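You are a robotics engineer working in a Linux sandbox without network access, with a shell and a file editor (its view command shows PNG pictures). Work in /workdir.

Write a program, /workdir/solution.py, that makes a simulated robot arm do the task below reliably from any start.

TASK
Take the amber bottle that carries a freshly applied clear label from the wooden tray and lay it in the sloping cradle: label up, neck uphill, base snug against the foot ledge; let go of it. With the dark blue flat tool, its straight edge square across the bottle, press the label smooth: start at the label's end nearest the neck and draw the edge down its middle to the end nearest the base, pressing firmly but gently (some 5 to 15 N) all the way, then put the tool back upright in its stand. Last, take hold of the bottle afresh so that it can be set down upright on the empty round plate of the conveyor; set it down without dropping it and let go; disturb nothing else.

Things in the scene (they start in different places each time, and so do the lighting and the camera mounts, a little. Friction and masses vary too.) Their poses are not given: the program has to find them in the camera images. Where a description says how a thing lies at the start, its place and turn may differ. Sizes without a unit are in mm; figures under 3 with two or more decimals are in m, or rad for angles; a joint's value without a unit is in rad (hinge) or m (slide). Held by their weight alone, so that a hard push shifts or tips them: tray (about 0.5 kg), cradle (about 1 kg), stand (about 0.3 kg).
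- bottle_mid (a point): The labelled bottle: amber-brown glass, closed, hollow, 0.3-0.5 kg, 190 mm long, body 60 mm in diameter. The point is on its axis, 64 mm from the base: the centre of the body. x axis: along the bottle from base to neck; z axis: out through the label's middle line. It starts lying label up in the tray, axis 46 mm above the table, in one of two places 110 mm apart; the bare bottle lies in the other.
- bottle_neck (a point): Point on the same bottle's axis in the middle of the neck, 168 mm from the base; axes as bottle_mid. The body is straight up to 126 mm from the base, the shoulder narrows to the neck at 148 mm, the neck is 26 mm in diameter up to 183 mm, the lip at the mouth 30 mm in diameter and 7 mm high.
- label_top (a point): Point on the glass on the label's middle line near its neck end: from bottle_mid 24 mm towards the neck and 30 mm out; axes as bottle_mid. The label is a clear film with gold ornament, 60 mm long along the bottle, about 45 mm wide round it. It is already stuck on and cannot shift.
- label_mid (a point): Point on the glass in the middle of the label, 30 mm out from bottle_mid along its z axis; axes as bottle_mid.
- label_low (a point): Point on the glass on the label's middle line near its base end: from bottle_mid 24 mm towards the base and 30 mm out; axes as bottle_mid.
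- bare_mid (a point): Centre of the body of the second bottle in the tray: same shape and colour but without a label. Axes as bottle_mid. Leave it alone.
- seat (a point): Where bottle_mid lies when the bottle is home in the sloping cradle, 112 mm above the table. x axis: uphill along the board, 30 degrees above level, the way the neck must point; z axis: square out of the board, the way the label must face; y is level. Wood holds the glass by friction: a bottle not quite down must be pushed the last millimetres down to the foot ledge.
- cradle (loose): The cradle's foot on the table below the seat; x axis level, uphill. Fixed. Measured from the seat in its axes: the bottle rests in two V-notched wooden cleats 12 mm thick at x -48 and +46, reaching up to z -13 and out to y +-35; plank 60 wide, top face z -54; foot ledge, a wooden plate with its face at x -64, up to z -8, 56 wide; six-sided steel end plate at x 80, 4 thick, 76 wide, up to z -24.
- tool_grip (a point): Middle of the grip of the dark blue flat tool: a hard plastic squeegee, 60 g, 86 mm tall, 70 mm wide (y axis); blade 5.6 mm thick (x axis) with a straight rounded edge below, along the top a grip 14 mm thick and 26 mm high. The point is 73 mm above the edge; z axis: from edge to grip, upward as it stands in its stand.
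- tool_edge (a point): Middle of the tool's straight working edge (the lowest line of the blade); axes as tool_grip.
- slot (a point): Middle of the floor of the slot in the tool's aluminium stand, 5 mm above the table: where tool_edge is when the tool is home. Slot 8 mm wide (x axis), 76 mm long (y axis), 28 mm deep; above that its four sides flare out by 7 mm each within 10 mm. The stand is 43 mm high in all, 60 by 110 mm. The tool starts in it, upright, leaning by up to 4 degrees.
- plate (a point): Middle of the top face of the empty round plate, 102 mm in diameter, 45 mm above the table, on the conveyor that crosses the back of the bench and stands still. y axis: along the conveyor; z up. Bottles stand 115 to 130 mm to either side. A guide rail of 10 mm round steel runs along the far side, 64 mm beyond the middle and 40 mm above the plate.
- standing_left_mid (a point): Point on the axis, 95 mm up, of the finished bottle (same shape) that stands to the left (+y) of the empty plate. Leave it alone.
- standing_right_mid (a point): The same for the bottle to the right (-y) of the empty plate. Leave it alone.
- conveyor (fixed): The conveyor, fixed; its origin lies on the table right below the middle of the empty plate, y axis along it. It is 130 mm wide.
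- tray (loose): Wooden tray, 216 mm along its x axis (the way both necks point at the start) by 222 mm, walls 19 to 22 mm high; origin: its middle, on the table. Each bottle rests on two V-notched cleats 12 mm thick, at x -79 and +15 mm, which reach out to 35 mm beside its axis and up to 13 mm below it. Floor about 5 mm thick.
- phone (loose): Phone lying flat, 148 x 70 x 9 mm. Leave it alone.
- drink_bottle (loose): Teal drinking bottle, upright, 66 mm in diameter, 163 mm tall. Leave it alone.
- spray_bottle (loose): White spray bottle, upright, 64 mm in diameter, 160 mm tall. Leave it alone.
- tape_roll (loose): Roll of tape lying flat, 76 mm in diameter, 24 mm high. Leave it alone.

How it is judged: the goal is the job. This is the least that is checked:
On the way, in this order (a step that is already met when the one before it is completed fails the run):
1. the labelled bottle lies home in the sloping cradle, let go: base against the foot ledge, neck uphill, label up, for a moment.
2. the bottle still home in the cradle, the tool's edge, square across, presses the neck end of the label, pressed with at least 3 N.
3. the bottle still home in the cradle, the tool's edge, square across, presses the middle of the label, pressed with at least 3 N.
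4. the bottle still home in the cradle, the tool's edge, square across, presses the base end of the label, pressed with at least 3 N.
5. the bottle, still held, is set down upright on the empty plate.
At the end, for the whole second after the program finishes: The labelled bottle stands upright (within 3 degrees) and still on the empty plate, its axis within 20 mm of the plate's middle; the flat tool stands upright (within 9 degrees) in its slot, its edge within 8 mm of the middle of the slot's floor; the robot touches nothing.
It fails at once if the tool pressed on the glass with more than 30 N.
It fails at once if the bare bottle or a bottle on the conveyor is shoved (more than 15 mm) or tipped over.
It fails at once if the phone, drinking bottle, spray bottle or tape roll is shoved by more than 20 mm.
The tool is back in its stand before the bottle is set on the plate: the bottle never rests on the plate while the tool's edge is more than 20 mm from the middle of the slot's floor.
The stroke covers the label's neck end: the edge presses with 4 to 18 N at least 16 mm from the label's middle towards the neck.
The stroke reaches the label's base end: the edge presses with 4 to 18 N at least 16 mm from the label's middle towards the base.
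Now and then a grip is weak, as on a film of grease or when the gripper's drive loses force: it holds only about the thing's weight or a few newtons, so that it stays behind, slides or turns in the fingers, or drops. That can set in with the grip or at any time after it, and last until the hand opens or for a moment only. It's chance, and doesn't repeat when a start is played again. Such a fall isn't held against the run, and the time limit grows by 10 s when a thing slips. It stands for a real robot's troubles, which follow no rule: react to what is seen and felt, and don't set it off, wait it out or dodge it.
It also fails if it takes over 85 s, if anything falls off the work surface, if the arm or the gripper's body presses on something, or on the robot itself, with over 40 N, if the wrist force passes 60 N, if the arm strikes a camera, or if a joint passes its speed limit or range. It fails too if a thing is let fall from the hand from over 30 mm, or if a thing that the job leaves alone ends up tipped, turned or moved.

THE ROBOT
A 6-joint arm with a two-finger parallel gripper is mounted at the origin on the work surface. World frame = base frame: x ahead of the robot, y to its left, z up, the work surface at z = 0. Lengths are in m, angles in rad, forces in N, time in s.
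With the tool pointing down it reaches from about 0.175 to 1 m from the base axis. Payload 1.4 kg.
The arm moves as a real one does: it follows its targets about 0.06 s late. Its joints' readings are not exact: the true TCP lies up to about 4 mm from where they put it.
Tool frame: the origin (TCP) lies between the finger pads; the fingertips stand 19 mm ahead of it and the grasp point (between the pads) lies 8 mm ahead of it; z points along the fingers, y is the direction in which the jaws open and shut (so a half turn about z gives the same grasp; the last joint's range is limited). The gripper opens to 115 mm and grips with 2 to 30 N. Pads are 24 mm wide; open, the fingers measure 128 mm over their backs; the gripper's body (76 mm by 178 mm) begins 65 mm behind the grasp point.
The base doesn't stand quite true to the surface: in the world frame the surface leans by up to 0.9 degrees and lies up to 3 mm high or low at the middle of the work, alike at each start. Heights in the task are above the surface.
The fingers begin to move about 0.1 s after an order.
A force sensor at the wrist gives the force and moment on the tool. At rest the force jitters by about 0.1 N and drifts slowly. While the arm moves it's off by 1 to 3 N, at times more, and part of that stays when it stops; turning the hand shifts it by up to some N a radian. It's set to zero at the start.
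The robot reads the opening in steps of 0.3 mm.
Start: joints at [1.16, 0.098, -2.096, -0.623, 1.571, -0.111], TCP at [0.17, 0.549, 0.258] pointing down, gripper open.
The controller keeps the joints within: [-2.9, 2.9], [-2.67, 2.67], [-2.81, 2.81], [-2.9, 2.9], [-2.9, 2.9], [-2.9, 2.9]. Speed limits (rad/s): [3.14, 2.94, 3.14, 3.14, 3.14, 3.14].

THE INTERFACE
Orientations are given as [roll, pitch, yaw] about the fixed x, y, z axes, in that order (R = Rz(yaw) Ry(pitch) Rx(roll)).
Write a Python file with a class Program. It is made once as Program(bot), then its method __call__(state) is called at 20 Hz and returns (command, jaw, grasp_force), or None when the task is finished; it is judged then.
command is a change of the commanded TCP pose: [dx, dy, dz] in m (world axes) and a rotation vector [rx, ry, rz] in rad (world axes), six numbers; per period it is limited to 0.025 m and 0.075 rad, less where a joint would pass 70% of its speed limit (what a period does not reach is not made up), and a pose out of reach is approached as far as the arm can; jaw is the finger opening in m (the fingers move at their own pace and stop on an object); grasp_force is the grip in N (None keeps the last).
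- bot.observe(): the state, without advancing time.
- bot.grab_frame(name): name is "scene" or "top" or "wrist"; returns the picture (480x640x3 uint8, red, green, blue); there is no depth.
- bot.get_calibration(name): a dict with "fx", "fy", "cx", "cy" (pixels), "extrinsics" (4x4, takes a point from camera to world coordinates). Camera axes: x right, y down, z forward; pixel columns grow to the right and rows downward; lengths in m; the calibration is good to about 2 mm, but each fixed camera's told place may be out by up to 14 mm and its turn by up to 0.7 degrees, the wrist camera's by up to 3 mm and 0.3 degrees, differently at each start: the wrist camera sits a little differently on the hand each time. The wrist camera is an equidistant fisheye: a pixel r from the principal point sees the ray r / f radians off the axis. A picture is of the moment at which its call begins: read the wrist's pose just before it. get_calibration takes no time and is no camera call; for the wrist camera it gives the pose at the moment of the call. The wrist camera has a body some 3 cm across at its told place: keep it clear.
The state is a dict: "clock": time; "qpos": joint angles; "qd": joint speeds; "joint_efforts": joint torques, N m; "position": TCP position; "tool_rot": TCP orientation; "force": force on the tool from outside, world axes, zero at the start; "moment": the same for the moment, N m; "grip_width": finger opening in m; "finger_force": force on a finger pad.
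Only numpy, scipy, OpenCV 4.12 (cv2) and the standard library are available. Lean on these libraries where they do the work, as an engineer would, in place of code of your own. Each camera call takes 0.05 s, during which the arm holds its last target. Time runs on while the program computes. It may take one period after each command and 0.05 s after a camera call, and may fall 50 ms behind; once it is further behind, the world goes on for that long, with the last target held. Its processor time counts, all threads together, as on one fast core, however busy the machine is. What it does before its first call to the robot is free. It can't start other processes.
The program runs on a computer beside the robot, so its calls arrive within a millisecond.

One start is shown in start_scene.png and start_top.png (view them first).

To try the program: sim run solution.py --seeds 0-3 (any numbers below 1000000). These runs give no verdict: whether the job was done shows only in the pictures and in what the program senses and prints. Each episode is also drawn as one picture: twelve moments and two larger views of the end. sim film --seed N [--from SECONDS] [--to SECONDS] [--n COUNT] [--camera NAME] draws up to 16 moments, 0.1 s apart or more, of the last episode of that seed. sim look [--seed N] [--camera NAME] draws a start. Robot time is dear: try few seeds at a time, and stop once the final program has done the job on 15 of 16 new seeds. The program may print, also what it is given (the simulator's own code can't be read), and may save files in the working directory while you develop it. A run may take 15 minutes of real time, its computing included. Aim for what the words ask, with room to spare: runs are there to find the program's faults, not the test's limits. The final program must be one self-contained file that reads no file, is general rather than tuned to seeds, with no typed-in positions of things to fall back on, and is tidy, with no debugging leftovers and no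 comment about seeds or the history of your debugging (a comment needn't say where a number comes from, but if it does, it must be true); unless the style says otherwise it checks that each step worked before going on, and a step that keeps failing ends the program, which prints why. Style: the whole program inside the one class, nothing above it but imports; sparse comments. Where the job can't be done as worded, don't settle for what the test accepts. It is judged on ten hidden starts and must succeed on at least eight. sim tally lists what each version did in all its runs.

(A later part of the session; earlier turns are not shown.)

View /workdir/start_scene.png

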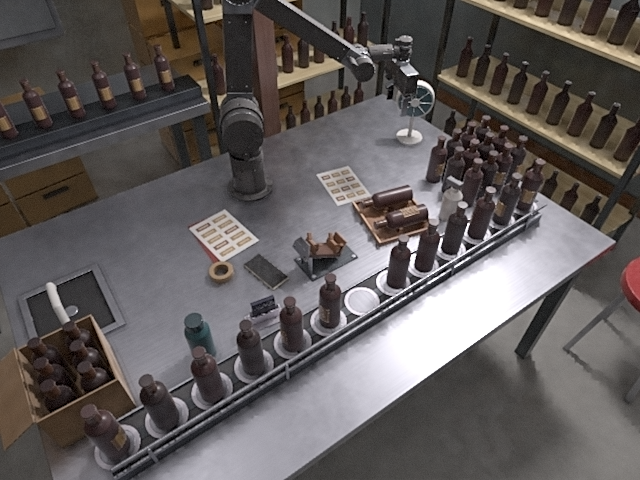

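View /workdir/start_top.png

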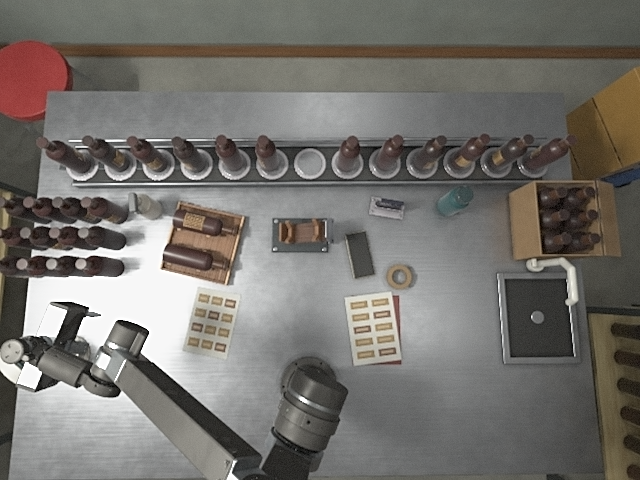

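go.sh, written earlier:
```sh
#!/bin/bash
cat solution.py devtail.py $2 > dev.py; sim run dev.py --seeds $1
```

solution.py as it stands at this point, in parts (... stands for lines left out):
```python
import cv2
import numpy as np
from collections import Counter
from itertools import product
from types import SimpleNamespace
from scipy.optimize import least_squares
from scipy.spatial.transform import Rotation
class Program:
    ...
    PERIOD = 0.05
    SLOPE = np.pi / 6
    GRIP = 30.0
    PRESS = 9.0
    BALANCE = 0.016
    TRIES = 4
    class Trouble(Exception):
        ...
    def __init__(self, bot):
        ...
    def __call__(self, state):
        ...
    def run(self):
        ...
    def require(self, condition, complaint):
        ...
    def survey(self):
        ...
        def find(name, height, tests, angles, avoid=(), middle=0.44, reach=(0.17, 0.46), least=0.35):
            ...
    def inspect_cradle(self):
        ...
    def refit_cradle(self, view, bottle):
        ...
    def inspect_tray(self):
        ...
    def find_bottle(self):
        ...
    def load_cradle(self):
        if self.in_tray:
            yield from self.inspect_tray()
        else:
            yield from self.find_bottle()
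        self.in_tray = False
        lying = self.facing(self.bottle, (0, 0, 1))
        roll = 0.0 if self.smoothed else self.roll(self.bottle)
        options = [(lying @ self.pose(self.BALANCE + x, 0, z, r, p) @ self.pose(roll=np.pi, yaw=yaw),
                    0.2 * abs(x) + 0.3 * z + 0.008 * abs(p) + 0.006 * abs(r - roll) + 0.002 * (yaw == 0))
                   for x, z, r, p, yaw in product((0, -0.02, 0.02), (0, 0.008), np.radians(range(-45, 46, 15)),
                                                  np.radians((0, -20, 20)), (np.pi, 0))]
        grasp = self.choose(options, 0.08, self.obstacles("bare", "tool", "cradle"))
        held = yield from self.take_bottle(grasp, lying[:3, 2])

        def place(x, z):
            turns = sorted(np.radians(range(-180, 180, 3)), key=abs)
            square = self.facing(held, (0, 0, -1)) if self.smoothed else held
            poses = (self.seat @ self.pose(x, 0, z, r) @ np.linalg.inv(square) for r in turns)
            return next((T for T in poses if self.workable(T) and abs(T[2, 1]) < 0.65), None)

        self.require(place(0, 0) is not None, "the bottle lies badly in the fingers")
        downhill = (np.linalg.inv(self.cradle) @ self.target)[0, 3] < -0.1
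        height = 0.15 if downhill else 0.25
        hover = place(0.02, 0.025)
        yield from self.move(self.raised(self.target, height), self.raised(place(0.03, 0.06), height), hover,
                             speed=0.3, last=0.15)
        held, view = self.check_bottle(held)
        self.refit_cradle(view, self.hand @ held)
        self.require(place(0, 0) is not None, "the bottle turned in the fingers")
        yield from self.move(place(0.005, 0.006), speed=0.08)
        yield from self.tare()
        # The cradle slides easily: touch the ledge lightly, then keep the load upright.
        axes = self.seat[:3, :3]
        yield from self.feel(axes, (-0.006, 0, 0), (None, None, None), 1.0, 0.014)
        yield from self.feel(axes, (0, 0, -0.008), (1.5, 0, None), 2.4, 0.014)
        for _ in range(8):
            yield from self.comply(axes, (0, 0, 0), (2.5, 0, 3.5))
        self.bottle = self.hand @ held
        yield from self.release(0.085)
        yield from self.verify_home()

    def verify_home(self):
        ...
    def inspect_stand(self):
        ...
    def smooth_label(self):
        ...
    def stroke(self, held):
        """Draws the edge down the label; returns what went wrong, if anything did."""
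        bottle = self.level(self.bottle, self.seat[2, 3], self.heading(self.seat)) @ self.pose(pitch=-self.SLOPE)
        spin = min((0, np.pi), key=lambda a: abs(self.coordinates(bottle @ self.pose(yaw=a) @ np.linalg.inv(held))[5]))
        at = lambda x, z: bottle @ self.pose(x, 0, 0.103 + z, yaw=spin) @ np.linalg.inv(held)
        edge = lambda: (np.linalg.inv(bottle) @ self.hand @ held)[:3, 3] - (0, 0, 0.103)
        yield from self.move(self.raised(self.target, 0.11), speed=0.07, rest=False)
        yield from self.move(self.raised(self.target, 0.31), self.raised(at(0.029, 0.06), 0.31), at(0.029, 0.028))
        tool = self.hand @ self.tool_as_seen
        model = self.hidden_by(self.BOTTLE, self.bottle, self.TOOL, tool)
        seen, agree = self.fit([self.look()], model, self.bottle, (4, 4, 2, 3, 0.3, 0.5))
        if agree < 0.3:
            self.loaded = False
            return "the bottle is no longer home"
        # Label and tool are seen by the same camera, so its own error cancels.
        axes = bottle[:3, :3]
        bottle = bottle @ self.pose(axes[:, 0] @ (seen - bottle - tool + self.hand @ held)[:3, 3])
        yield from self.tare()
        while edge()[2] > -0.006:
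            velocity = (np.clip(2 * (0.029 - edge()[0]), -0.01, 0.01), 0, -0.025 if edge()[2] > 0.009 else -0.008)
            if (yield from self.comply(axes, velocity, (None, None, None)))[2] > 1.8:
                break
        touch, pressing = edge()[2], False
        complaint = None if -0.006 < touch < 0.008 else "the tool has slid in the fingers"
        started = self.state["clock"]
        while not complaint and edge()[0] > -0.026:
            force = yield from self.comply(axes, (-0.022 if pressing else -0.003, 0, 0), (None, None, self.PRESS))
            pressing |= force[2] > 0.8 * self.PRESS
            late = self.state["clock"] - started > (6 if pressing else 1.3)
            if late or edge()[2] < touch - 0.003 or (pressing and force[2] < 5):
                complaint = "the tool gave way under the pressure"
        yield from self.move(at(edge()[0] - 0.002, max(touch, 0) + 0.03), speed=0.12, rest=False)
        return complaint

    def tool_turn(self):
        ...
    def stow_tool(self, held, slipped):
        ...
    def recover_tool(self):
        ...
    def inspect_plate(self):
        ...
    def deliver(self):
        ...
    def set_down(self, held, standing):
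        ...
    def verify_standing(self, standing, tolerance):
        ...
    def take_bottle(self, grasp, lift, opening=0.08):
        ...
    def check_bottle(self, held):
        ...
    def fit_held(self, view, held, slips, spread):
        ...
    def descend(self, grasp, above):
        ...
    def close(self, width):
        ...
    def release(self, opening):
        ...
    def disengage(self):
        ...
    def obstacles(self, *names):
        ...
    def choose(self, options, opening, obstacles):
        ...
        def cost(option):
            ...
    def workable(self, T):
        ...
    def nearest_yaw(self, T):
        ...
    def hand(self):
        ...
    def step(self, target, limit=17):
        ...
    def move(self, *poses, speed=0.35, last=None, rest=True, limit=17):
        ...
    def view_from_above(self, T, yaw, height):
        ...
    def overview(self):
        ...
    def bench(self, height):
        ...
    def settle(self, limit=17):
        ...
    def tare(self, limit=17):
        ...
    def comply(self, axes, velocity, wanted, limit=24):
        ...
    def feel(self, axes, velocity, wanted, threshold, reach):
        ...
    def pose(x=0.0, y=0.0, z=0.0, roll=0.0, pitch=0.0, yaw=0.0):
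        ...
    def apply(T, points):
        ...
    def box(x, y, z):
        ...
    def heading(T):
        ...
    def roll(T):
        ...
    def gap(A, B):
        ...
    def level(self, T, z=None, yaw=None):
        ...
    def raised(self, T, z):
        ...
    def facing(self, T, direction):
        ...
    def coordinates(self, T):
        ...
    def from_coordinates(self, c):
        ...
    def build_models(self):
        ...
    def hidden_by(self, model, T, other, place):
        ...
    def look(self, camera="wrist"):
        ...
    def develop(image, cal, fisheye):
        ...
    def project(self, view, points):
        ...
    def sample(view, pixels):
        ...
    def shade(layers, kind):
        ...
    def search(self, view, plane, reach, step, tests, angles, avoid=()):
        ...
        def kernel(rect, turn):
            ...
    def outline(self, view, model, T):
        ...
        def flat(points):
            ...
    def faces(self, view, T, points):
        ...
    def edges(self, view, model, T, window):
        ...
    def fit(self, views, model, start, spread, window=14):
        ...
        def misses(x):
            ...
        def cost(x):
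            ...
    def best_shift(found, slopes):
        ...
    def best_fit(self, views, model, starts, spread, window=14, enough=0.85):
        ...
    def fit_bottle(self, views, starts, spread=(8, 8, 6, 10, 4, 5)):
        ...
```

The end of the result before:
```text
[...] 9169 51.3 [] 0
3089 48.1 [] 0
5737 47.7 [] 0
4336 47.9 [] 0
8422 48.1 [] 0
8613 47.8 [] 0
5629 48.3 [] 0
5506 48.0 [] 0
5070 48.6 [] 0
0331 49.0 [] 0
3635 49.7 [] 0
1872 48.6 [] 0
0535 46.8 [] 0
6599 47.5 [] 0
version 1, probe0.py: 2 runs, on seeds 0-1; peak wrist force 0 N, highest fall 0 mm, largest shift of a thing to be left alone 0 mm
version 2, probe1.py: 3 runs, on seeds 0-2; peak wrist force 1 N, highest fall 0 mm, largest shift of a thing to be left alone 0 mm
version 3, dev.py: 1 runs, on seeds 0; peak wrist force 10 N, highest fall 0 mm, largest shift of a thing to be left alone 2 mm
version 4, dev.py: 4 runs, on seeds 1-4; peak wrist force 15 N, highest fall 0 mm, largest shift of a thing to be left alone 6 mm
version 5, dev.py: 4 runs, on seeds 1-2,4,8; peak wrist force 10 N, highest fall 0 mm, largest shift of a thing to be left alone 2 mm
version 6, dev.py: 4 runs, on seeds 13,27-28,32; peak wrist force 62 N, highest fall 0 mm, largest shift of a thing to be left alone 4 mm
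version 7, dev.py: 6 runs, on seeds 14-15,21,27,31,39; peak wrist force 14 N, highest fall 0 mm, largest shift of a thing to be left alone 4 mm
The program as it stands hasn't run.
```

```bash
cd /workdir && ./go.sh 27; sim tally | tail -2; python3 audit.py 1
```

```text
seed 27: ran (70.88 s, 0.88 s of it while the program computed)
  peaks (forces smoothed over 0.04 s; joint_speed as a share of its limit): {'wrist_N': 9.52, 'joint_speed': 0.52}
  printed:
    41.9 s, deliver: the grip on the bottle is weak
    Done.
    tag 1799215234350702113
seed 27 drawn, picture: /workdir/pics/film_25_27.png
1 run
version 8, dev.py: 1 runs, on seeds 27; peak wrist force 10 N, highest fall 0 mm, largest shift of a thing to be left alone 3 mm
The program as it stands hasn't run.
2113 home [ 1.8 -1.2 -1.9  0.5  0.3 -0.3] q0.98 cradle shift [-0.1 -1.8  0.5] | stroke 29.3..-25.2 z3.2 F 8.5-9.5 | stand [-0.1  3.1 -1.8] q0.80 0.85 tool [ 6.  -1.8] | plate [-0.5  0.5] tilt 0.8 q0.71 minq 0.74
```

```bash
cd /workdir && python3 show.py 2113 | cut -c1-170;  python3 show.py 2113 t 39.5 45 3 | cut -c1-200
```

View /workdir/pics/film_25_27.png

```text
0.0 search 0 0.86 [390.0, 310.0, 70.0, 0.0, 0.0, -80.0]
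0.0 search 0 0.93 [435.0, -5.0, 75.0, 0.0, 0.0, -70.0]
0.0 search 0 0.88 [700.0, -40.0, 45.0, 0.0, 0.0, 0.0]
0.0 search 0 0.88 [410.0, -205.0, 85.0, 0.0, 0.0, 50.0]
0.0 search 0 0.67 [545.0, -460.0, 90.0, 0.0, 0.0, 0.0]
2.4 search 1 0.94 [432.4, -0.6, 75.0, 0.0, 0.0, -73.0]
2.4 inspect_cradle CRADLE 1 [430.9, 3.3, 111.5, 0.0, 0.0, -73.7] d [-4.2, -0.3, -0.5, 0.0, 0.0, -0.7] q 0.94
4.2 search 2 0.89 [382.7, 316.8, 66.0, 0.0, 0.0, -80.0]
4.2 inspect_tray BOTTLE 2 [384.1, 315.4, 47.4, -2.1, -0.0, -76.5] d [1.7, 1.1, 1.4, -2.1, -0.0, 3.5] q 0.88
4.2 search 2 0.9 [489.6, 343.8, 66.0, 0.0, 0.0, -80.0]
4.2 choose [387.8, 299.8, 47.5, 180.0, 0.0, 103.5]
6.3 best_fit BOTTLE 3 [386.8, 314.6, 46.6, 3.1, -0.1, -76.5] d [1.4, 2.5, -0.9, 3.0, -0.1, 0.0] q 0.68
9.6 refit_cradle CRADLE 5 [428.6, 1.9, 112.3, 0.0, 0.0, -73.4] d [0.7, -2.5, 0.8, -0.0, -0.0, 0.3] q 0.91
14.3 best_fit GLASS 6 [428.6, 2.5, 112.6, 0.6, -30.9, -73.1] d [-1.9, 0.3, 1.2, 0.0, -0.9, 0.3] q 0.73
14.3 fit_bottle BOTTLE 6 [428.7, 0.2, 111.0, 0.7, -29.7, -73.5] d [1.1, -0.5, -2.5, -0.1, 1.2, -0.4] q 0.78
14.3 refit_cradle CRADLE 6 [429.1, 2.9, 111.8, 0.0, 0.0, -73.2] d [-0.8, 0.8, -0.5, 0.0, 0.0, 0.1] q 0.98
17.5 search 7 0.91 [410.1, -206.4, 85.0, 0.0, 0.0, 44.0]
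17.5 best_fit STAND 7 [407.4, -207.0, 4.4, 0.0, 0.0, 45.5] d [-2.4, 1.5, -0.6, 0.0, 0.0, 1.5] q 0.75
17.5 best_fit STAND 7 [407.6, -207.0, 4.6, 0.0, 0.0, 44.5] d [-2.4, 1.1, -0.4, 0.0, 0.0, 6.3] q 0.72
17.5 best_fit STAND 7 [407.6, -207.2, 4.4, -0.0, 0.0, 46.2] d [-2.2, 1.5, -0.6, -0.0, 0.0, -3.5] q 0.8
17.5 inspect_stand TOOL 7 [409.6, -204.7, 77.9, -0.0, 0.0, 45.5] d [0.9, 1.5, -0.1, -0.0, 0.0, 0.0] q 0.59
17.5 choose [407.4, -207.0, 83.0, 180.0, 24.0, -44.5]
19.7 smooth_label TOOL 8 [408.3, -212.5, 78.0, -0.0, -0.0, 45.5] d [-3.3, -4.2, -0.0, -0.0, -0.0, -0.0] q 0.62
23.0 stroke BOTTLE 9 [426.5, 1.3, 110.3, 2.4, -29.7, -73.5] d [-1.8, -1.9, 0.3, 1.7, -0.0, 0.0] q 0.71
35.3 search 10 0.94 [404.6, -207.0, 85.0, 0.0, 0.0, 45.5]
35.3 best_fit STAND 10 [405.7, -205.3, 3.8, 0.0, 0.0, 45.7] d [0.0, 2.5, -0.6, -0.0, -0.0, 0.2] q 0.68
35.3 best_fit STAND 10 [405.5, -205.2, 4.3, -0.0, -0.0, 45.7] d [2.0, 0.6, -0.7, -0.0, -0.0, 0.2] q 0.7
35.3 best_fit STAND 10 [405.3, -205.0, 4.7, 0.0, 0.0, 44.4] d [1.8, 1.1, -0.3, 0.0, 0.0, 4.7] q 0.85
35.3 inspect_stand TOOL 10 [410.8, -202.2, 77.9, 0.0, 0.0, 44.5] d [7.8, -0.9, -0.1, 0.0, 0.0, 0.1] q 0.92
37.6 search 11 0.99 [679.0, -45.0, 45.0, 0.0, 0.0, 0.0]
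37.6 inspect_plate PLATE 11 [689.4, -43.6, 45.2, 0.0, -0.0, 0.0] d [10.4, 1.4, 0.2, 0.0, -0.0, 0.0] q 0.96
39.0 deliver BOTTLE 12 [428.6, 1.6, 111.1, 0.6, -29.7, -73.8] d [-1.2, 0.3, 0.8, -0.2, 0.0, -0.2] q 0.87
40.9 best_fit BOTTLE 13 [429.3, 0.9, 108.6, 2.4, -29.6, -73.8] d [-0.5, 0.5, -2.6, 2.4, 0.1, -0.0] q 0.9
41.9 best_fit BOTTLE 14 [428.7, 1.5, 116.4, 8.9, -30.1, -73.8] d [0.8, 0.1, -4.9, 8.9, -0.5, -0.0] q 0.74
41.9 best_fit BOTTLE 14 [425.4, 11.8, 115.3, 1.6, -30.0, -73.8] d [2.8, -0.2, -0.5, 1.6, -0.4, -0.0] q 0.15
41.9 best_fit BOTTLE 14 [420.5, 27.7, 108.0, -1.2, -28.6, -73.8] d [-2.2, -0.4, 1.4, -1.2, 1.0, -0.0] q 0.29
41.9 best_fit BOTTLE 14 [418.8, 34.2, 102.1, 1.0, -29.2, -73.8] d [4.0, -0.3, -0.4, 1.0, 0.5, -0.0] q 0.12
41.9 best_fit BOTTLE 14 [427.2, 6.0, 119.1, -0.5, -42.0, -73.8] d [-2.0, -0.1, 0.3, -0.5, 0.2, 0.0] q 0.47
41.9 best_fit BOTTLE 14 [425.8, 10.4, 116.3, 0.5, -35.7, -73.8] d [4.4, -0.2, -1.4, 0.5, 6.6, -0.0] q 0.1
41.9 best_fit BOTTLE 14 [420.9, 28.1, 106.2, -0.5, -39.9, -73.8] d [-3.3, 0.1, 0.7, -0.5, 2.3, 0.0] q 0.39
41.9 best_fit BOTTLE 14 [418.6, 36.0, 100.0, -0.4, -39.9, -73.8] d [1.1, 0.1, -1.6, -0.4, 2.3, -0.0] q 0.12
41.9 best_fit BOTTLE 14 [428.9, -1.3, 119.2, 8.3, -18.1, -73.8] d [5.2, -0.5, -2.6, 8.3, -1.1, 0.0] q 0.22
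41.9 best_fit BOTTLE 14 [427.9, 3.0, 112.2, 8.3, -24.0, -73.8] d [10.7, -0.3, -5.5, 8.3, -7.0, -0.0] q 0.67
41.9 best_fit BOTTLE 14 [422.4, 22.0, 105.8, 8.6, -18.7, -73.8] d [2.6, -0.2, -3.0, 8.6, -1.7, -0.0] q 0.09
41.9 best_fit BOTTLE 14 [419.6, 31.2, 100.7, 8.1, -18.4, -73.8] d [6.6, -0.3, -1.8, 8.1, -1.4, -0.0] q 0.21
41.9 fit_held BOTTLE 14 [428.9, 1.6, 114.7, 11.6, -30.1, -73.8] d [-0.9, 0.0, -1.5, 2.7, 0.0, -0.0] q 0.63
45.0 best_fit GLASS 15 [429.3, 0.9, 114.1, 0.9, -30.6, -73.9] d [0.4, 0.2, -0.9, 0.1, -0.5, -0.0] q 0.85
45.0 fit_bottle BOTTLE 15 [429.4, 2.0, 112.2, 12.1, -30.5, -74.0] d [-1.8, 0.2, -1.1, 3.1, 0.1, -0.2] q 0.85
45.0 choose [433.1, -11.3, 120.3, 180.0, 30.5, 106.0]
47.4 best_fit BOTTLE 16 [429.7, 0.7, 111.1, 2.8, -30.3, -74.1] d [0.5, 0.0, -1.7, 2.8, 0.2, -0.0] q 0.64
50.1 refit_cradle CRADLE 18 [430.3, 2.9, 112.5, 0.0, 0.0, -73.4] d [0.3, 1.1, 0.8, 0.0, -0.0, -0.2] q 0.96
54.9 best_fit GLASS 19 [429.5, 2.2, 110.2, 1.2, -29.6, -73.5] d [-1.6, -0.9, -1.2, 0.3, 0.4, -0.0] q 0.68
54.9 fit_bottle BOTTLE 19 [430.0, 1.5, 110.4, 11.8, -29.1, -73.4] d [0.7, 0.3, -0.3, 2.7, 0.5, -0.0] q 0.8
54.9 refit_cradle CRADLE 19 [430.9, 4.5, 112.1, 0.1, 0.0, -73.0] d [-1.3, 1.1, -0.5, 0.0, 0.0, 0.4] q 0.98
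56.7 search 20 0.99 [678.4, -44.6, 45.2, 0.0, -0.0, 0.0]
56.7 inspect_plate PLATE 20 [689.0, -43.4, 45.4, 0.0, -0.0, 0.0] d [10.6, 1.2, 0.2, -0.0, -0.0, -0.0] q 0.96
58.1 deliver BOTTLE 21 [430.4, 3.4, 110.1, 12.8, -29.1, -73.4] d [-1.6, 1.0, 0.4, 1.0, -0.0, 0.0] q 0.87
60.0 best_fit BOTTLE 22 [430.9, 2.6, 108.0, 3.0, -29.1, -73.4] d [-0.2, 0.2, -2.3, 3.0, -0.0, -0.0] q 0.68
69.5 best_fit GLASS 26 [688.3, -43.0, 107.5, -84.1, -89.4, -99.3] d [-1.4, -0.3, -0.5, -0.7, 0.1, 0.5] q 0.67
69.5 best_fit GLASS 26 [688.5, -43.0, 107.5, -82.1, -89.4, -101.3] d [-1.9, -0.4, -0.5, -0.6, 0.1, 0.6] q 0.68
69.5 fit_bottle BOTTLE 26 [688.6, -42.9, 106.8, -74.3, -89.2, -94.6] d [-0.8, -0.0, 0.3, 2.6, 0.0, 0.2] q 0.71
39.54 [434.6 -36.2 206.2] [ -1.   10.8 -17.8] F [0.8 0.  1. ] M [0.2 0.5 0.2] w 80.2 ff 0.0 take_bottle:372 descend:416 move:535
39.69 [433.1 -21.2 181.6] [ -0.3   6.3 -16.2] F [ 0.4 -0.1  0.6] M [ 1.9 -0.5 -0.2] w 80.2 ff 0.0 take_bottle:372 descend:416 move:535
39.84 [431.8 -12.6 158.4] [  0.7   0.7 -12.2] F [ 0.2  0.8 -0.4] M [ 2.3 -0.2 -0.3] w 80.2 ff 0.0 take_bottle:372 descend:416 move:535
39.99 [431.7 -11.2 140.3] [ 0.8 -0.6 -8.4] F [0.4 0.4 0.1] M [ 0.7 -0.7 -0.2] w 80.2 ff 0.0 take_bottle:372 descend:416 move:535
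40.14 [431.6 -11.2 127.1] [ 0.9 -0.6 -4.3] F [0.9 0.8 0.2] M [0.5 0.8 0.1] w 80.2 ff 0.0 take_bottle:372 descend:416 move:535
40.29 [431.9 -11.2 120.4] [ 0.6 -0.5 -1.1] F [1.  0.4 0.6] M [ 0.7  0.4 -0.3] w 80.2 ff 0.0 take_bottle:372 descend:416 move:535
40.44 [432.5 -11.3 119.2] [ 0.  -0.4 -0.2] F [0.8 0.3 0.5] M [0.8 0.  0.5] w 80.2 ff 0.0 descend:416 move:537 settle:562
40.59 [432.6 -11.4 119.5] [-0.1 -0.4 -0.5] F [0.8 0.4 0.6] M [1.3 1.  0.2] w 80.2 ff 0.0 deliver:328 take_bottle:373 close:422
40.74 [432.6 -11.5 119.7] [-0.2 -0.2 -0.7] F [-1.5  1.3  2.4] M [ 1.2 54.3  1.3] w 62.8 ff 1.9 deliver:328 take_bottle:373 close:422
40.89 [432.5 -11.5 119.6] [-0.  -0.2 -0.5] F [ 1.7  0.7 -1.5] M [  2.7 -13.4   4.3] w 59.3 ff 30.0 deliver:328 take_bottle:378 move:535
41.09 [432.5 -11.5 119.6] [-0.1  0.2  0.6] F [ 2.4  0.9 -2.9] M [  5.6 -28.8   3.1] w 59.3 ff 30.0 deliver:328 take_bottle:378 move:535
41.24 [431.6 -11.4 120.5] [0.5 0.9 2.6] F [ 1.   0.5 -4.6] M [-1.6 -1.4 -0.5] w 59.3 ff 30.0 deliver:328 take_bottle:378 move:535
41.39 [431.2 -10.4 124. ] [0.5 1.  2.6] F [ 0.6  0.6 -3.8] M [2.2 1.9 0.3] w 59.3 ff 30.0 deliver:328 take_bottle:378 move:535
41.54 [430.9  -9.  127.8] [0.6 0.6 1.6] F [ 0.9  0.8 -4.4] M [ 3.5 -0.7  0.6] w 59.0 ff 30.0 deliver:328 take_bottle:378 move:535
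41.69 [431.2  -8.1 130.6] [ 0.1  0.1 -0.1] F [ 0.7  0.6 -4.1] M [ 2.6 -1.  -0.4] w 59.0 ff 30.0 deliver:328 take_bottle:378 move:535
41.84 [431.3  -7.9 131.2] [ 0.  -0.1 -0.6] F [ 0.7  0.5 -4.5] M [ 1.7  0.4 -0.9] w 59.0 ff 30.0 take_bottle:378 move:537 settle:562
42.27 [431.4  -7.9 131.3] [-0.  0. -0.] F [ 0.8  0.4 -4.3] M [ 1.5  0.6 -0.2] w 59.0 ff 30.0 run:67 disengage:444
42.42 [431.4  -7.9 131.3] [-0.  0. -0.] F [ 0.7  0.5 -4.3] M [ 0.5  0.5 -0. ] w 59.0 ff 30.0 run:67 disengage:445 tare:569
42.57 [431.8  -8.  130.7] [-0.4  0.1 -3.9] F [-0.   0.   0.5] M [1.  1.  0.8] w 59.0 ff 30.0 run:67 disengage:447 comply:577
42.72 [432.2  -8.2 125.7] [-0.8  0.3  1.1] F [-1.4 -1.8  3.8] M [-24.1  24.5   5.9] w 59.0 ff 30.0 run:67 disengage:448
42.87 [431.1  -7.9 124.9] [ 0.4 -0.1  1.9] F [-0.2 -0.1 -0. ] M [-0.2  1.2 -0.7] w 59.0 ff 30.0 run:67 disengage:450 release:430
43.02 [431.9  -8.  127.3] [-0.5  0.1  1.8] F [-0.1 -0.1  4.7] M [ 2.   0.8 -0.3] w 69.1 ff 0.0 run:67 disengage:451 move:535
43.17 [430.   -7.7 129.7] [ 1.4 -0.3 14.9] F [-0.2 -0.2  3.9] M [0.2 1.1 0.1] w 70.1 ff 0.0 run:67 disengage:451 move:535
43.32 [429.3  -7.6 148.5] [ 2.1 -0.4 24.7] F [ 0.1 -0.   3.9] M [1.1 0.2 0.1] w 70.1 ff 0.0 run:67 disengage:451 move:535
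43.47 [430.6  -7.8 181.6] [ 0.8 -0.1 22. ] F [-0.1 -0.7  5.1] M [-0.3  0.5  0. ] w 70.1 ff 0.0 run:67 disengage:451 move:535
43.62 [431.6  -7.9 213.2] [-0.2  0.  11.1] F [0.8 0.3 5.1] M [ 0.7  0.7 -0.3] w 70.1 ff 0.0 run:67 disengage:451 move:535
43.77 [432.5  -8.1 231. ] [-1.1  0.2 -1. ] F [0.6 0.5 5.4] M [ 0.   0.6 -0.1] w 70.1 ff 0.0 run:67 disengage:451 move:535
43.92 [431.7  -7.9 231.2] [-0.3  0.  -1.2] F [-0.1 -0.2  5. ] M [ 1.1  1.1 -0.2] w 70.1 ff 0.0 disengage:451 move:537 settle:562
44.07 [431.1  -7.8 228.8] [ 0.3 -0.4  1.2] F [ 0.  -0.1  4.7] M [0.4 0.  0.7] w 70.1 ff 0.0 find_bottle:118 view_from_above:547 move:535
44.22 [431.1  -8.4 228.7] [ 0.8 -5.3  1.3] F [-0.   0.4  4.4] M [ 3.3  0.3 -0.6] w 73.6 ff 0.0 find_bottle:118 view_from_above:547 move:535
44.37 [431.4 -16.1 229. ] [  1.7 -11.1   1. ] F [ 0.2 -0.   4.7] M [ 3.7  0.7 -1. ] w 88.5 ff 0.0 find_bottle:118 view_from_above:547 move:535
44.52 [433.2 -32.  229.7] [  1.3 -11.7   0.3] F [-0.4  0.2  4.7] M [ 2.   0.6 -0.4] w 89.9 ff 0.0 find_bottle:118 view_from_above:547 move:535
44.67 [434.8 -48.9 229.7] [ 0.9 -8.2  0.3] F [ 0.2 -0.3  4.8] M [0.  0.3 0.5] w 89.9 ff 0.0 find_bottle:118 view_from_above:547 move:535
44.82 [435.9 -60.4 229.6] [ 0.3 -2.2  0.4] F [ 0.  -0.3  4.4] M [-2.3 -1.   0. ] w 89.9 ff 0.0 find_bottle:118 view_from_above:547 move:535
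44.97 [436.1 -63.3 229.6] [0.1 0.4 0.4] F [-0.1 -0.   4.8] M [1.2 0.8 0.4] w 89.9 ff 0.0 view_from_above:547 move:537 settle:562
```

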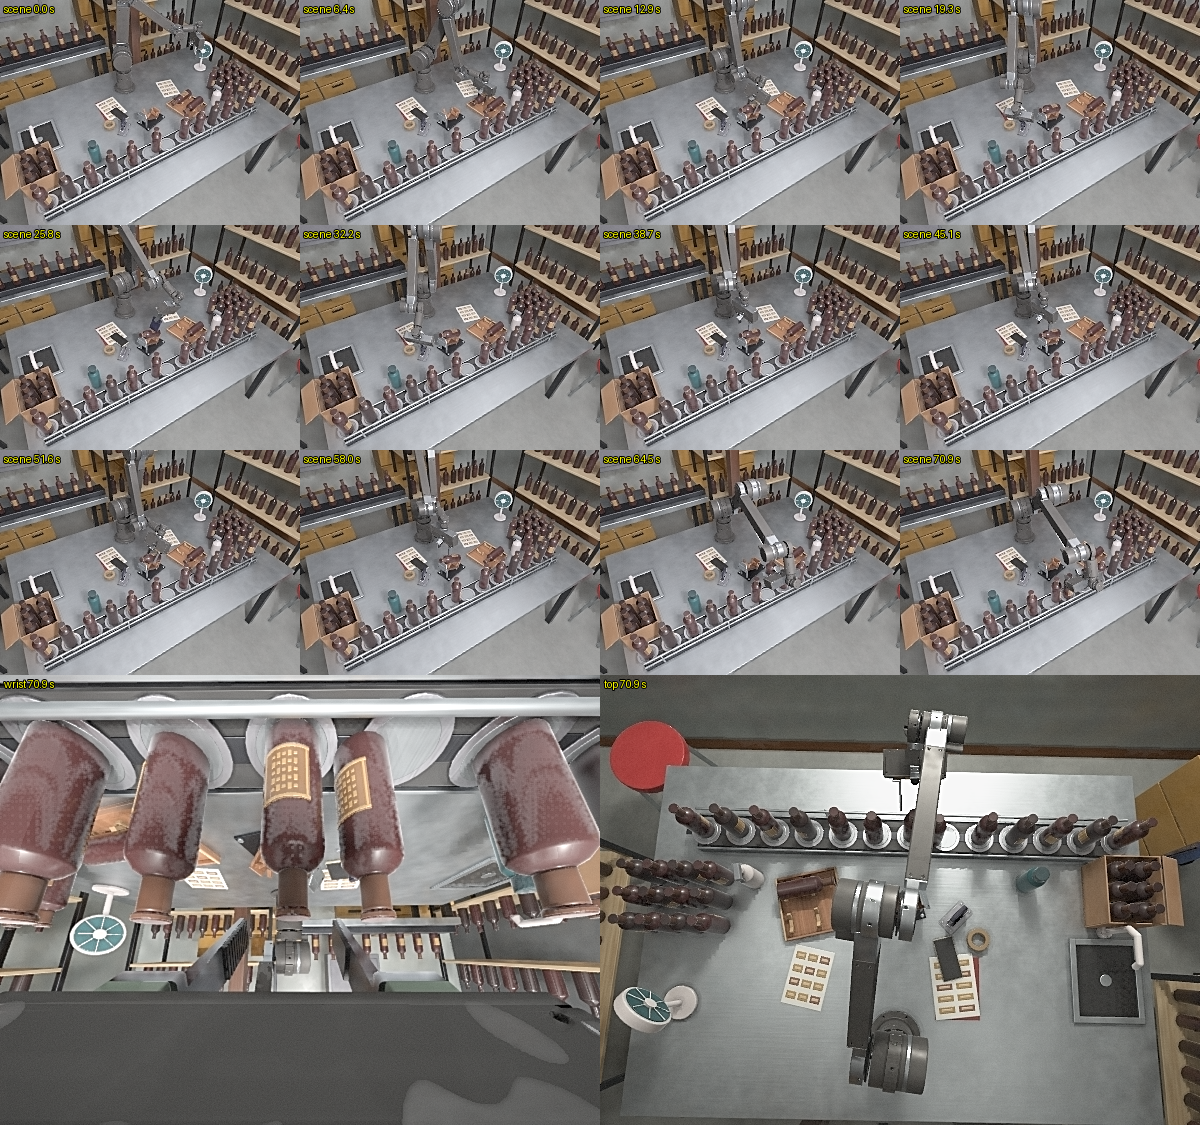

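```bash
cd /workdir && python3 show.py 2113 t 19.4 21 1 | cut -c1-160; python3 show.py 2113 t 32 34 2 | cut -c1-160
```

```text
19.44 [ 407.7 -207.2   83.9] [-0.3  0.2 -0.9] F [-0.7 -0.3  4.8] M [-16.8 -12.2   0. ] w 32.6 ff 0.0 run:63 smooth_label:230 close:422
19.49 [ 407.7 -207.2   83.9] [-0.3  0.2 -0.9] F [-0.7 -0.1  4.8] M [-18.3 -12.7  -0.4] w 26.0 ff 0.0 run:63 smooth_label:230 close:422
19.54 [ 407.6 -207.2   83.9] [-0.2  0.2 -0.9] F [-0.7 -0.1  4.8] M [-17.3 -13.4  -0.5] w 18.7 ff 0.0 run:63 smooth_label:230 close:422
19.59 [ 407.6 -207.1   83.9] [-0.2  0.2 -0.9] F [-0.9 -0.3  5.2] M [-18.3  -9.4   1. ] w 13.9 ff 29.9 run:63 smooth_label:230 close:422
19.64 [ 407.6 -207.1   83.8] [-0.2  0.1 -0.8] F [-0.9 -0.2  5.4] M [-15.2  -7.8   0.6] w 13.9 ff 29.9 run:63 smooth_label:230 close:422
19.69 [ 407.6 -207.2   83.8] [-0.2  0.2 -0.6] F [-0.7 -0.2  5.4] M [-15.   -8.4   1.1] w 13.9 ff 29.9 smooth_label:236 stroke:247 move:535
19.79 [ 407.6 -207.1   83.8] [-0.2  0.1  0.1] F [-0.7 -0.2  5.6] M [-15.6  -8.5   1.4] w 13.9 ff 29.9 smooth_label:236 stroke:247 move:535
19.84 [ 407.6 -207.1   83.8] [-0.2  0.2  1.5] F [-0.8 -0.2  5.5] M [-14.8  -8.3   0.8] w 13.9 ff 29.9 smooth_label:236 stroke:247 move:535
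19.89 [ 407.4 -207.    83.9] [0.  0.  3.6] F [-0.5 -0.1  4.1] M [-21.5 -17.   -0.1] w 13.9 ff 29.9 smooth_label:236 stroke:247 move:535
19.94 [ 406.8 -206.6   84.4] [ 0.6 -0.4  5.8] F [-0.5  0.1  3.7] M [-21.7 -17.1  -0.4] w 13.9 ff 29.9 smooth_label:236 stroke:247 move:535
19.99 [ 406.2 -206.1   85.8] [ 1.2 -0.8  7.7] F [-0.6 -0.3  3.7] M [-22.3 -17.3   0.3] w 13.9 ff 29.9 smooth_label:236 stroke:247 move:535
20.04 [ 406.  -206.    88.4] [ 1.4 -1.   8.6] F [-0.5 -0.2  3.8] M [-21.4 -17.    0.6] w 13.9 ff 29.9 smooth_label:236 stroke:247 move:535
20.09 [ 406.1 -206.    92. ] [ 1.3 -0.9  8.5] F [-0.9 -0.2  3.9] M [-20.9 -15.6   0.8] w 13.9 ff 29.9 smooth_label:236 stroke:247 move:535
20.14 [ 406.6 -206.4   96.2] [ 0.8 -0.6  7.4] F [-0.6 -0.7  4.1] M [-21.6 -16.5   0.1] w 13.9 ff 29.9 smooth_label:236 stroke:247 move:535
20.19 [ 407.2 -206.8  100.6] [ 0.2 -0.2  5.6] F [-0.9 -0.2  4. ] M [-21.4 -16.6  -1.1] w 13.9 ff 29.9 smooth_label:236 stroke:247 move:535
20.24 [ 407.7 -207.1  104.5] [-0.3  0.1  3.5] F [-0.5  0.2  4.4] M [-20.  -16.5  -0. ] w 13.9 ff 29.9 smooth_label:236 stroke:247 move:535
20.29 [ 408.  -207.3  107.7] [-0.6  0.3  1.5] F [-0.5 -0.1  4.2] M [-20.5 -16.    0.1] w 13.9 ff 29.9 smooth_label:236 stroke:247 move:535
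20.34 [ 408.2 -207.4  110. ] [-0.8  0.4 -0.1] F [-0.6 -0.4  4.4] M [-19.7 -16.    1. ] w 13.9 ff 29.9 smooth_label:236 stroke:247 move:535
20.39 [ 408.2 -207.4  111.2] [-0.8  0.4 -1.2] F [-0.9 -0.2  4.2] M [-20.5 -15.9   0.5] w 13.9 ff 29.9 smooth_label:236 stroke:247 move:535
20.44 [ 408.  -207.2  111.5] [-0.6  0.2 -0.9] F [-0.6 -0.1  4.1] M [-19.8 -16.1   0.3] w 13.9 ff 29.9 smooth_label:236 stroke:248 move:535
20.49 [ 407.8 -207.1  111.4] [-0.3  0.1  0.9] F [-0.7 -0.1  4. ] M [-20.  -16.5   0.9] w 13.9 ff 29.9 smooth_label:236 stroke:248 move:535
20.54 [ 407.4 -206.8  111.3] [-0.  -0.1  4.6] F [-0.6 -0.1  3.7] M [-21.1 -17.5   0.5] w 13.9 ff 29.9 smooth_label:236 stroke:248 move:535
20.59 [ 406.8 -206.4  111.7] [ 0.6 -0.6  9.4] F [-0.6 -0.3  3.3] M [-21.7 -18.5   0.4] w 13.9 ff 29.9 smooth_label:236 stroke:248 move:535
20.64 [ 406.1 -205.9  113.6] [ 1.3 -1.1 14.5] F [-0.5 -0.1  3.3] M [-22.9 -18.8   0.8] w 13.9 ff 29.9 smooth_label:236 stroke:248 move:535
20.69 [ 405.7 -205.6  118. ] [ 1.7 -1.4 18.8] F [-0.3  0.1  3.4] M [-22.1 -18.7   1.1] w 13.9 ff 29.9 smooth_label:236 stroke:248 move:535
20.74 [ 405.8 -205.6  124.7] [ 1.6 -1.3 22.6] F [-0.7 -0.4  3.4] M [-22.5 -18.1  -0.1] w 13.9 ff 29.9 smooth_label:236 stroke:248 move:535
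20.79 [ 405.9 -205.7  133.5] [ 1.5 -1.3 26. ] F [-0.3 -0.8  3. ] M [-23.1 -17.6   0.5] w 13.9 ff 29.9 smooth_label:236 stroke:248 move:535
20.84 [ 406.  -205.8  144.1] [ 1.4 -1.2 29.5] F [-0.6 -0.6  3.2] M [-23.3 -18.3  -0.2] w 13.9 ff 29.9 smooth_label:236 stroke:248 move:535
20.89 [ 406.1 -205.9  156.4] [ 1.3 -1.1 33. ] F [-0.3 -0.8  3.3] M [-23.5 -18.1  -0. ] w 13.9 ff 29.9 smooth_label:236 stroke:248 move:535
20.94 [ 406.  -205.8  170.3] [ 1.4 -1.2 36. ] F [-1.1 -0.3  3.5] M [-22.9 -18.9   0.8] w 13.9 ff 29.9 smooth_label:236 stroke:248 move:535
20.99 [ 406.  -205.8  185.9] [ 1.4 -0.9 37.5] F [-1.1 -0.7  3.7] M [-21.9 -17.5  -0. ] w 13.9 ff 29.9 smooth_label:236 stroke:248 move:535
32.04 [ 407.3 -206.8  100.4] [-0.2 -0.2 -4.6] F [-0.2 -0.   0.1] M [-20.9 -15.2   0.7] w 13.9 ff 29.9 smooth_label:238 stow_tool:295 comply:577
32.14 [ 407.3 -206.7   96.4] [-0.1 -0.2 -4.6] F [0.  0.  0.1] M [-21.1 -16.1  -0.3] w 13.9 ff 29.9 smooth_label:238 stow_tool:295 comply:577
32.24 [ 407.2 -206.7   92.5] [-0.1 -0.3 -1.5] F [-0.1 -0.2 -0.4] M [-22.9 -17.9  -0.1] w 13.9 ff 29.9 smooth_label:238 stow_tool:295 comply:577
32.34 [ 406.8 -206.3   90.5] [ 0.3 -0.6 -0.4] F [-0.3 -0.1 -0.6] M [-21.2 -16.6   0.8] w 13.9 ff 29.9 smooth_label:238 stow_tool:295 comply:577
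32.44 [ 407.3 -206.7   90.5] [-0.2 -0.3 -1.4] F [-0.  -0.1 -0.1] M [-20.6 -16.3   0.2] w 13.9 ff 29.9 smooth_label:238 stow_tool:295 comply:577
32.54 [ 407.6 -206.9   90.2] [-0.5 -0.1 -1.9] F [-0.  -0.1  0.1] M [-21.  -16.3   0.5] w 13.9 ff 29.9 smooth_label:238 stow_tool:295 comply:577
32.64 [ 407.5 -206.9   89.2] [-0.4 -0.2 -1.8] F [-0.1  0.  -0. ] M [-21.1 -16.7   0.2] w 13.9 ff 29.9 smooth_label:238 stow_tool:295 comply:577
32.74 [ 407.3 -206.7   88. ] [-0.2 -0.3 -1.5] F [ 0.   0.  -0.1] M [-20.2 -17.    0.6] w 13.9 ff 29.9 smooth_label:238 stow_tool:295 comply:577
32.84 [ 407.2 -206.7   86.9] [-0.1 -0.3 -1.4] F [ 0.1  0.2 -0.1] M [-20.9 -17.4   0.1] w 13.9 ff 29.9 smooth_label:238 stow_tool:295 comply:577
32.94 [ 407.2 -206.8   86. ] [-0.1 -0.2 -1.4] F [-0.2  0.   0. ] M [-19.9 -16.6   0.2] w 13.9 ff 29.9 smooth_label:238 stow_tool:295 comply:577
33.04 [ 407.2 -206.9   85.2] [-0.1 -0.1 -1.4] F [ 0.  0. -0.] M [-21.3 -16.5   0.9] w 13.9 ff 29.9 smooth_label:238 stow_tool:295 comply:577
33.14 [ 407.2 -206.9   84.3] [-0.1 -0.1 -1.4] F [-0.2  0.1  0. ] M [-20.5 -16.8   1.3] w 13.9 ff 29.9 smooth_label:238 stow_tool:295 comply:577
33.24 [ 407.4 -207.1   83.7] [-0.3  0.1  0.6] F [-1.2  0.8 10.2] M [52.  66.3  1.9] w 13.9 ff 29.9 smooth_label:238 stow_tool:302 release:430
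33.34 [ 407.  -206.8   84.1] [ 0.1 -0.2  0.3] F [-0.1  0.2 -0. ] M [-19.2 -16.5   0.2] w 13.9 ff 29.9 smooth_label:238 stow_tool:302 release:430
33.44 [ 407.  -206.8   84.2] [ 0.1 -0.2  0.1] F [-0.1  0.1  0.6] M [-17.2 -13.9   0.7] w 23.6 ff 0.0 smooth_label:238 stow_tool:302 release:430
33.54 [ 406.9 -206.8   84.3] [ 0.1 -0.2  0.8] F [-0.1  0.2  0.4] M [-17.  -14.6  -0.1] w 34.0 ff 0.0 smooth_label:238 stow_tool:303 move:535
33.64 [ 406.6 -206.5   84.7] [ 0.4 -0.5  6.9] F [0.1 0.1 0.3] M [-18.4 -15.7   1.2] w 35.7 ff 0.0 smooth_label:238 stow_tool:303 move:535
33.74 [ 405.4 -205.6   89.2] [ 1.7 -1.3 17.8] F [ 0.1 -0.1 -0.8] M [-19.8 -16.   -0.2] w 36.1 ff 0.0 smooth_label:238 stow_tool:303 move:535
33.84 [ 405.1 -205.4  103.3] [ 2.  -1.5 24. ] F [-0.3  0.6 -0.7] M [-19.  -14.1  -0.8] w 36.1 ff 0.0 smooth_label:238 stow_tool:303 move:535
33.94 [ 406.1 -206.2  125.3] [ 1.  -0.8 17.4] F [-0.7  0.   1.3] M [-16.8 -13.2   0.6] w 36.1 ff 0.0 smooth_label:238 stow_tool:303 move:535
```

```bash
cd /workdir && python3 - <<'E'
s=open('solution.py').read()
def rep(a,b):
    global s
    assert s.count(a)==1,(a,s.count(a)); s=s.replace(a,b)
rep("""        yield from self.move(self.raised(self.target, 0.11), speed=0.07, rest=False)
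""","")
rep("""        self.in_tray = False
        lying""","""        self.in_tray = False
        miss = np.linalg.inv(self.seat) @ self.bottle
        if self.smoothed and np.hypot(*miss[1:3, 0]) < 0.1 and np.linalg.norm(miss[:3, 3]) < 0.012:
            self.loaded = True
            return
        lying""")
open('solution.py','w').write(s)
E
cat > inj.py <<'E'

Dev = Program
class Program(Dev):
    # scenario: (function on the stack, seconds after the grip, mode, duration)
    def __init__(s,bot):
        SC=eval(open('sc.txt').read())
        for n in range(len(SC)):
            try: os.close(os.open('claim_%d'%n,os.O_CREAT|os.O_EXCL)); break
            except FileExistsError: pass
        s.sc=SC[n]; s.t0=None; s.over=False; print('scenario',s.sc)
        super().__init__(bot)
    def inject(s,st,r):
        fn,delay,mode,dur=s.sc
        if s.over: return r
        if s.t0 is None:
            if s.held_width and any(x.startswith(fn+':') for x in s.stack()): s.t0=st['clock']; s.w0=s.held_width
            return r
        t=st['clock']-s.t0-delay
        if t>dur or r[1]>0: s.over=True; return r
        if t<0: return r
        return (r[0],r[1],2.0) if mode=='weak' else (r[0],s.w0+0.003,r[2])
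E
cat > inj.sh <<'E'
#!/bin/bash
rm -f claim_*; echo "$2" > sc.txt; ./go.sh $1 inj.py | grep -v peaks
E
chmod +x inj.sh
./inj.sh 41-44 "[('load_cradle',2.2,'drop',0.4),('load_cradle',1.6,'weak',99),('stroke',5.5,'weak',99),('deliver',2.0,'drop',0.4)]"
```

```text
seed 41: ran (61.88 s, 1.72 s of it while the program computed)
  printed:
    scenario ('load_cradle', 2.2, 'drop', 0.4)
    9.2 s, load_cradle: it slid out of the fingers
    33.5 s, load_cradle: the label does not face up
    46.4 s, load_cradle: the label does not face up
    59.5 s, load_cradle: the label does not face up
    Giving up: load_cradle failed 4 times, last because the label does not face up
    tag 1799215359625793437
seed 42: ran (64.62 s, 4.17 s of it while the program computed)
  printed:
    scenario ('load_cradle', 1.6, 'weak', 99)
    8.4 s, load_cradle: it slid out of the fingers
    25.9 s, load_cradle: the grip on the bottle is weak
    46.3 s, load_cradle: the grip on the bottle is weak
    61.3 s, load_cradle: cannot see the bottle in the fingers
    Giving up: load_cradle failed 4 times, last because cannot see the bottle in the fingers
    tag 1799215359661582780
seed 43: ran (66.09 s, 0.49 s of it while the program computed)
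  printed:
    scenario ('stroke', 5.5, 'weak', 99)
    32.4 s, smooth_label: the tool gave way under the pressure
    Done.
    tag 1799215359663106093
seed 44: ran (94.9 s, 1.75 s of it while the program computed)
  printed:
    scenario ('deliver', 2.0, 'drop', 0.4)
    34.4 s, smooth_label: the tool has slid in the fingers
    61.3 s, deliver: it slid out of the fingers
    76.5 s, load_cradle: the hand ran into something
    Done.
    tag 1799215359668274260
seed 41 drawn, picture: /workdir/pics/film_29_41.png
seed 42 drawn, picture: /workdir/pics/film_29_42.png
seed 43 drawn, picture: /workdir/pics/film_29_43.png
seed 44 drawn, picture: /workdir/pics/film_29_44.png
4 run
```

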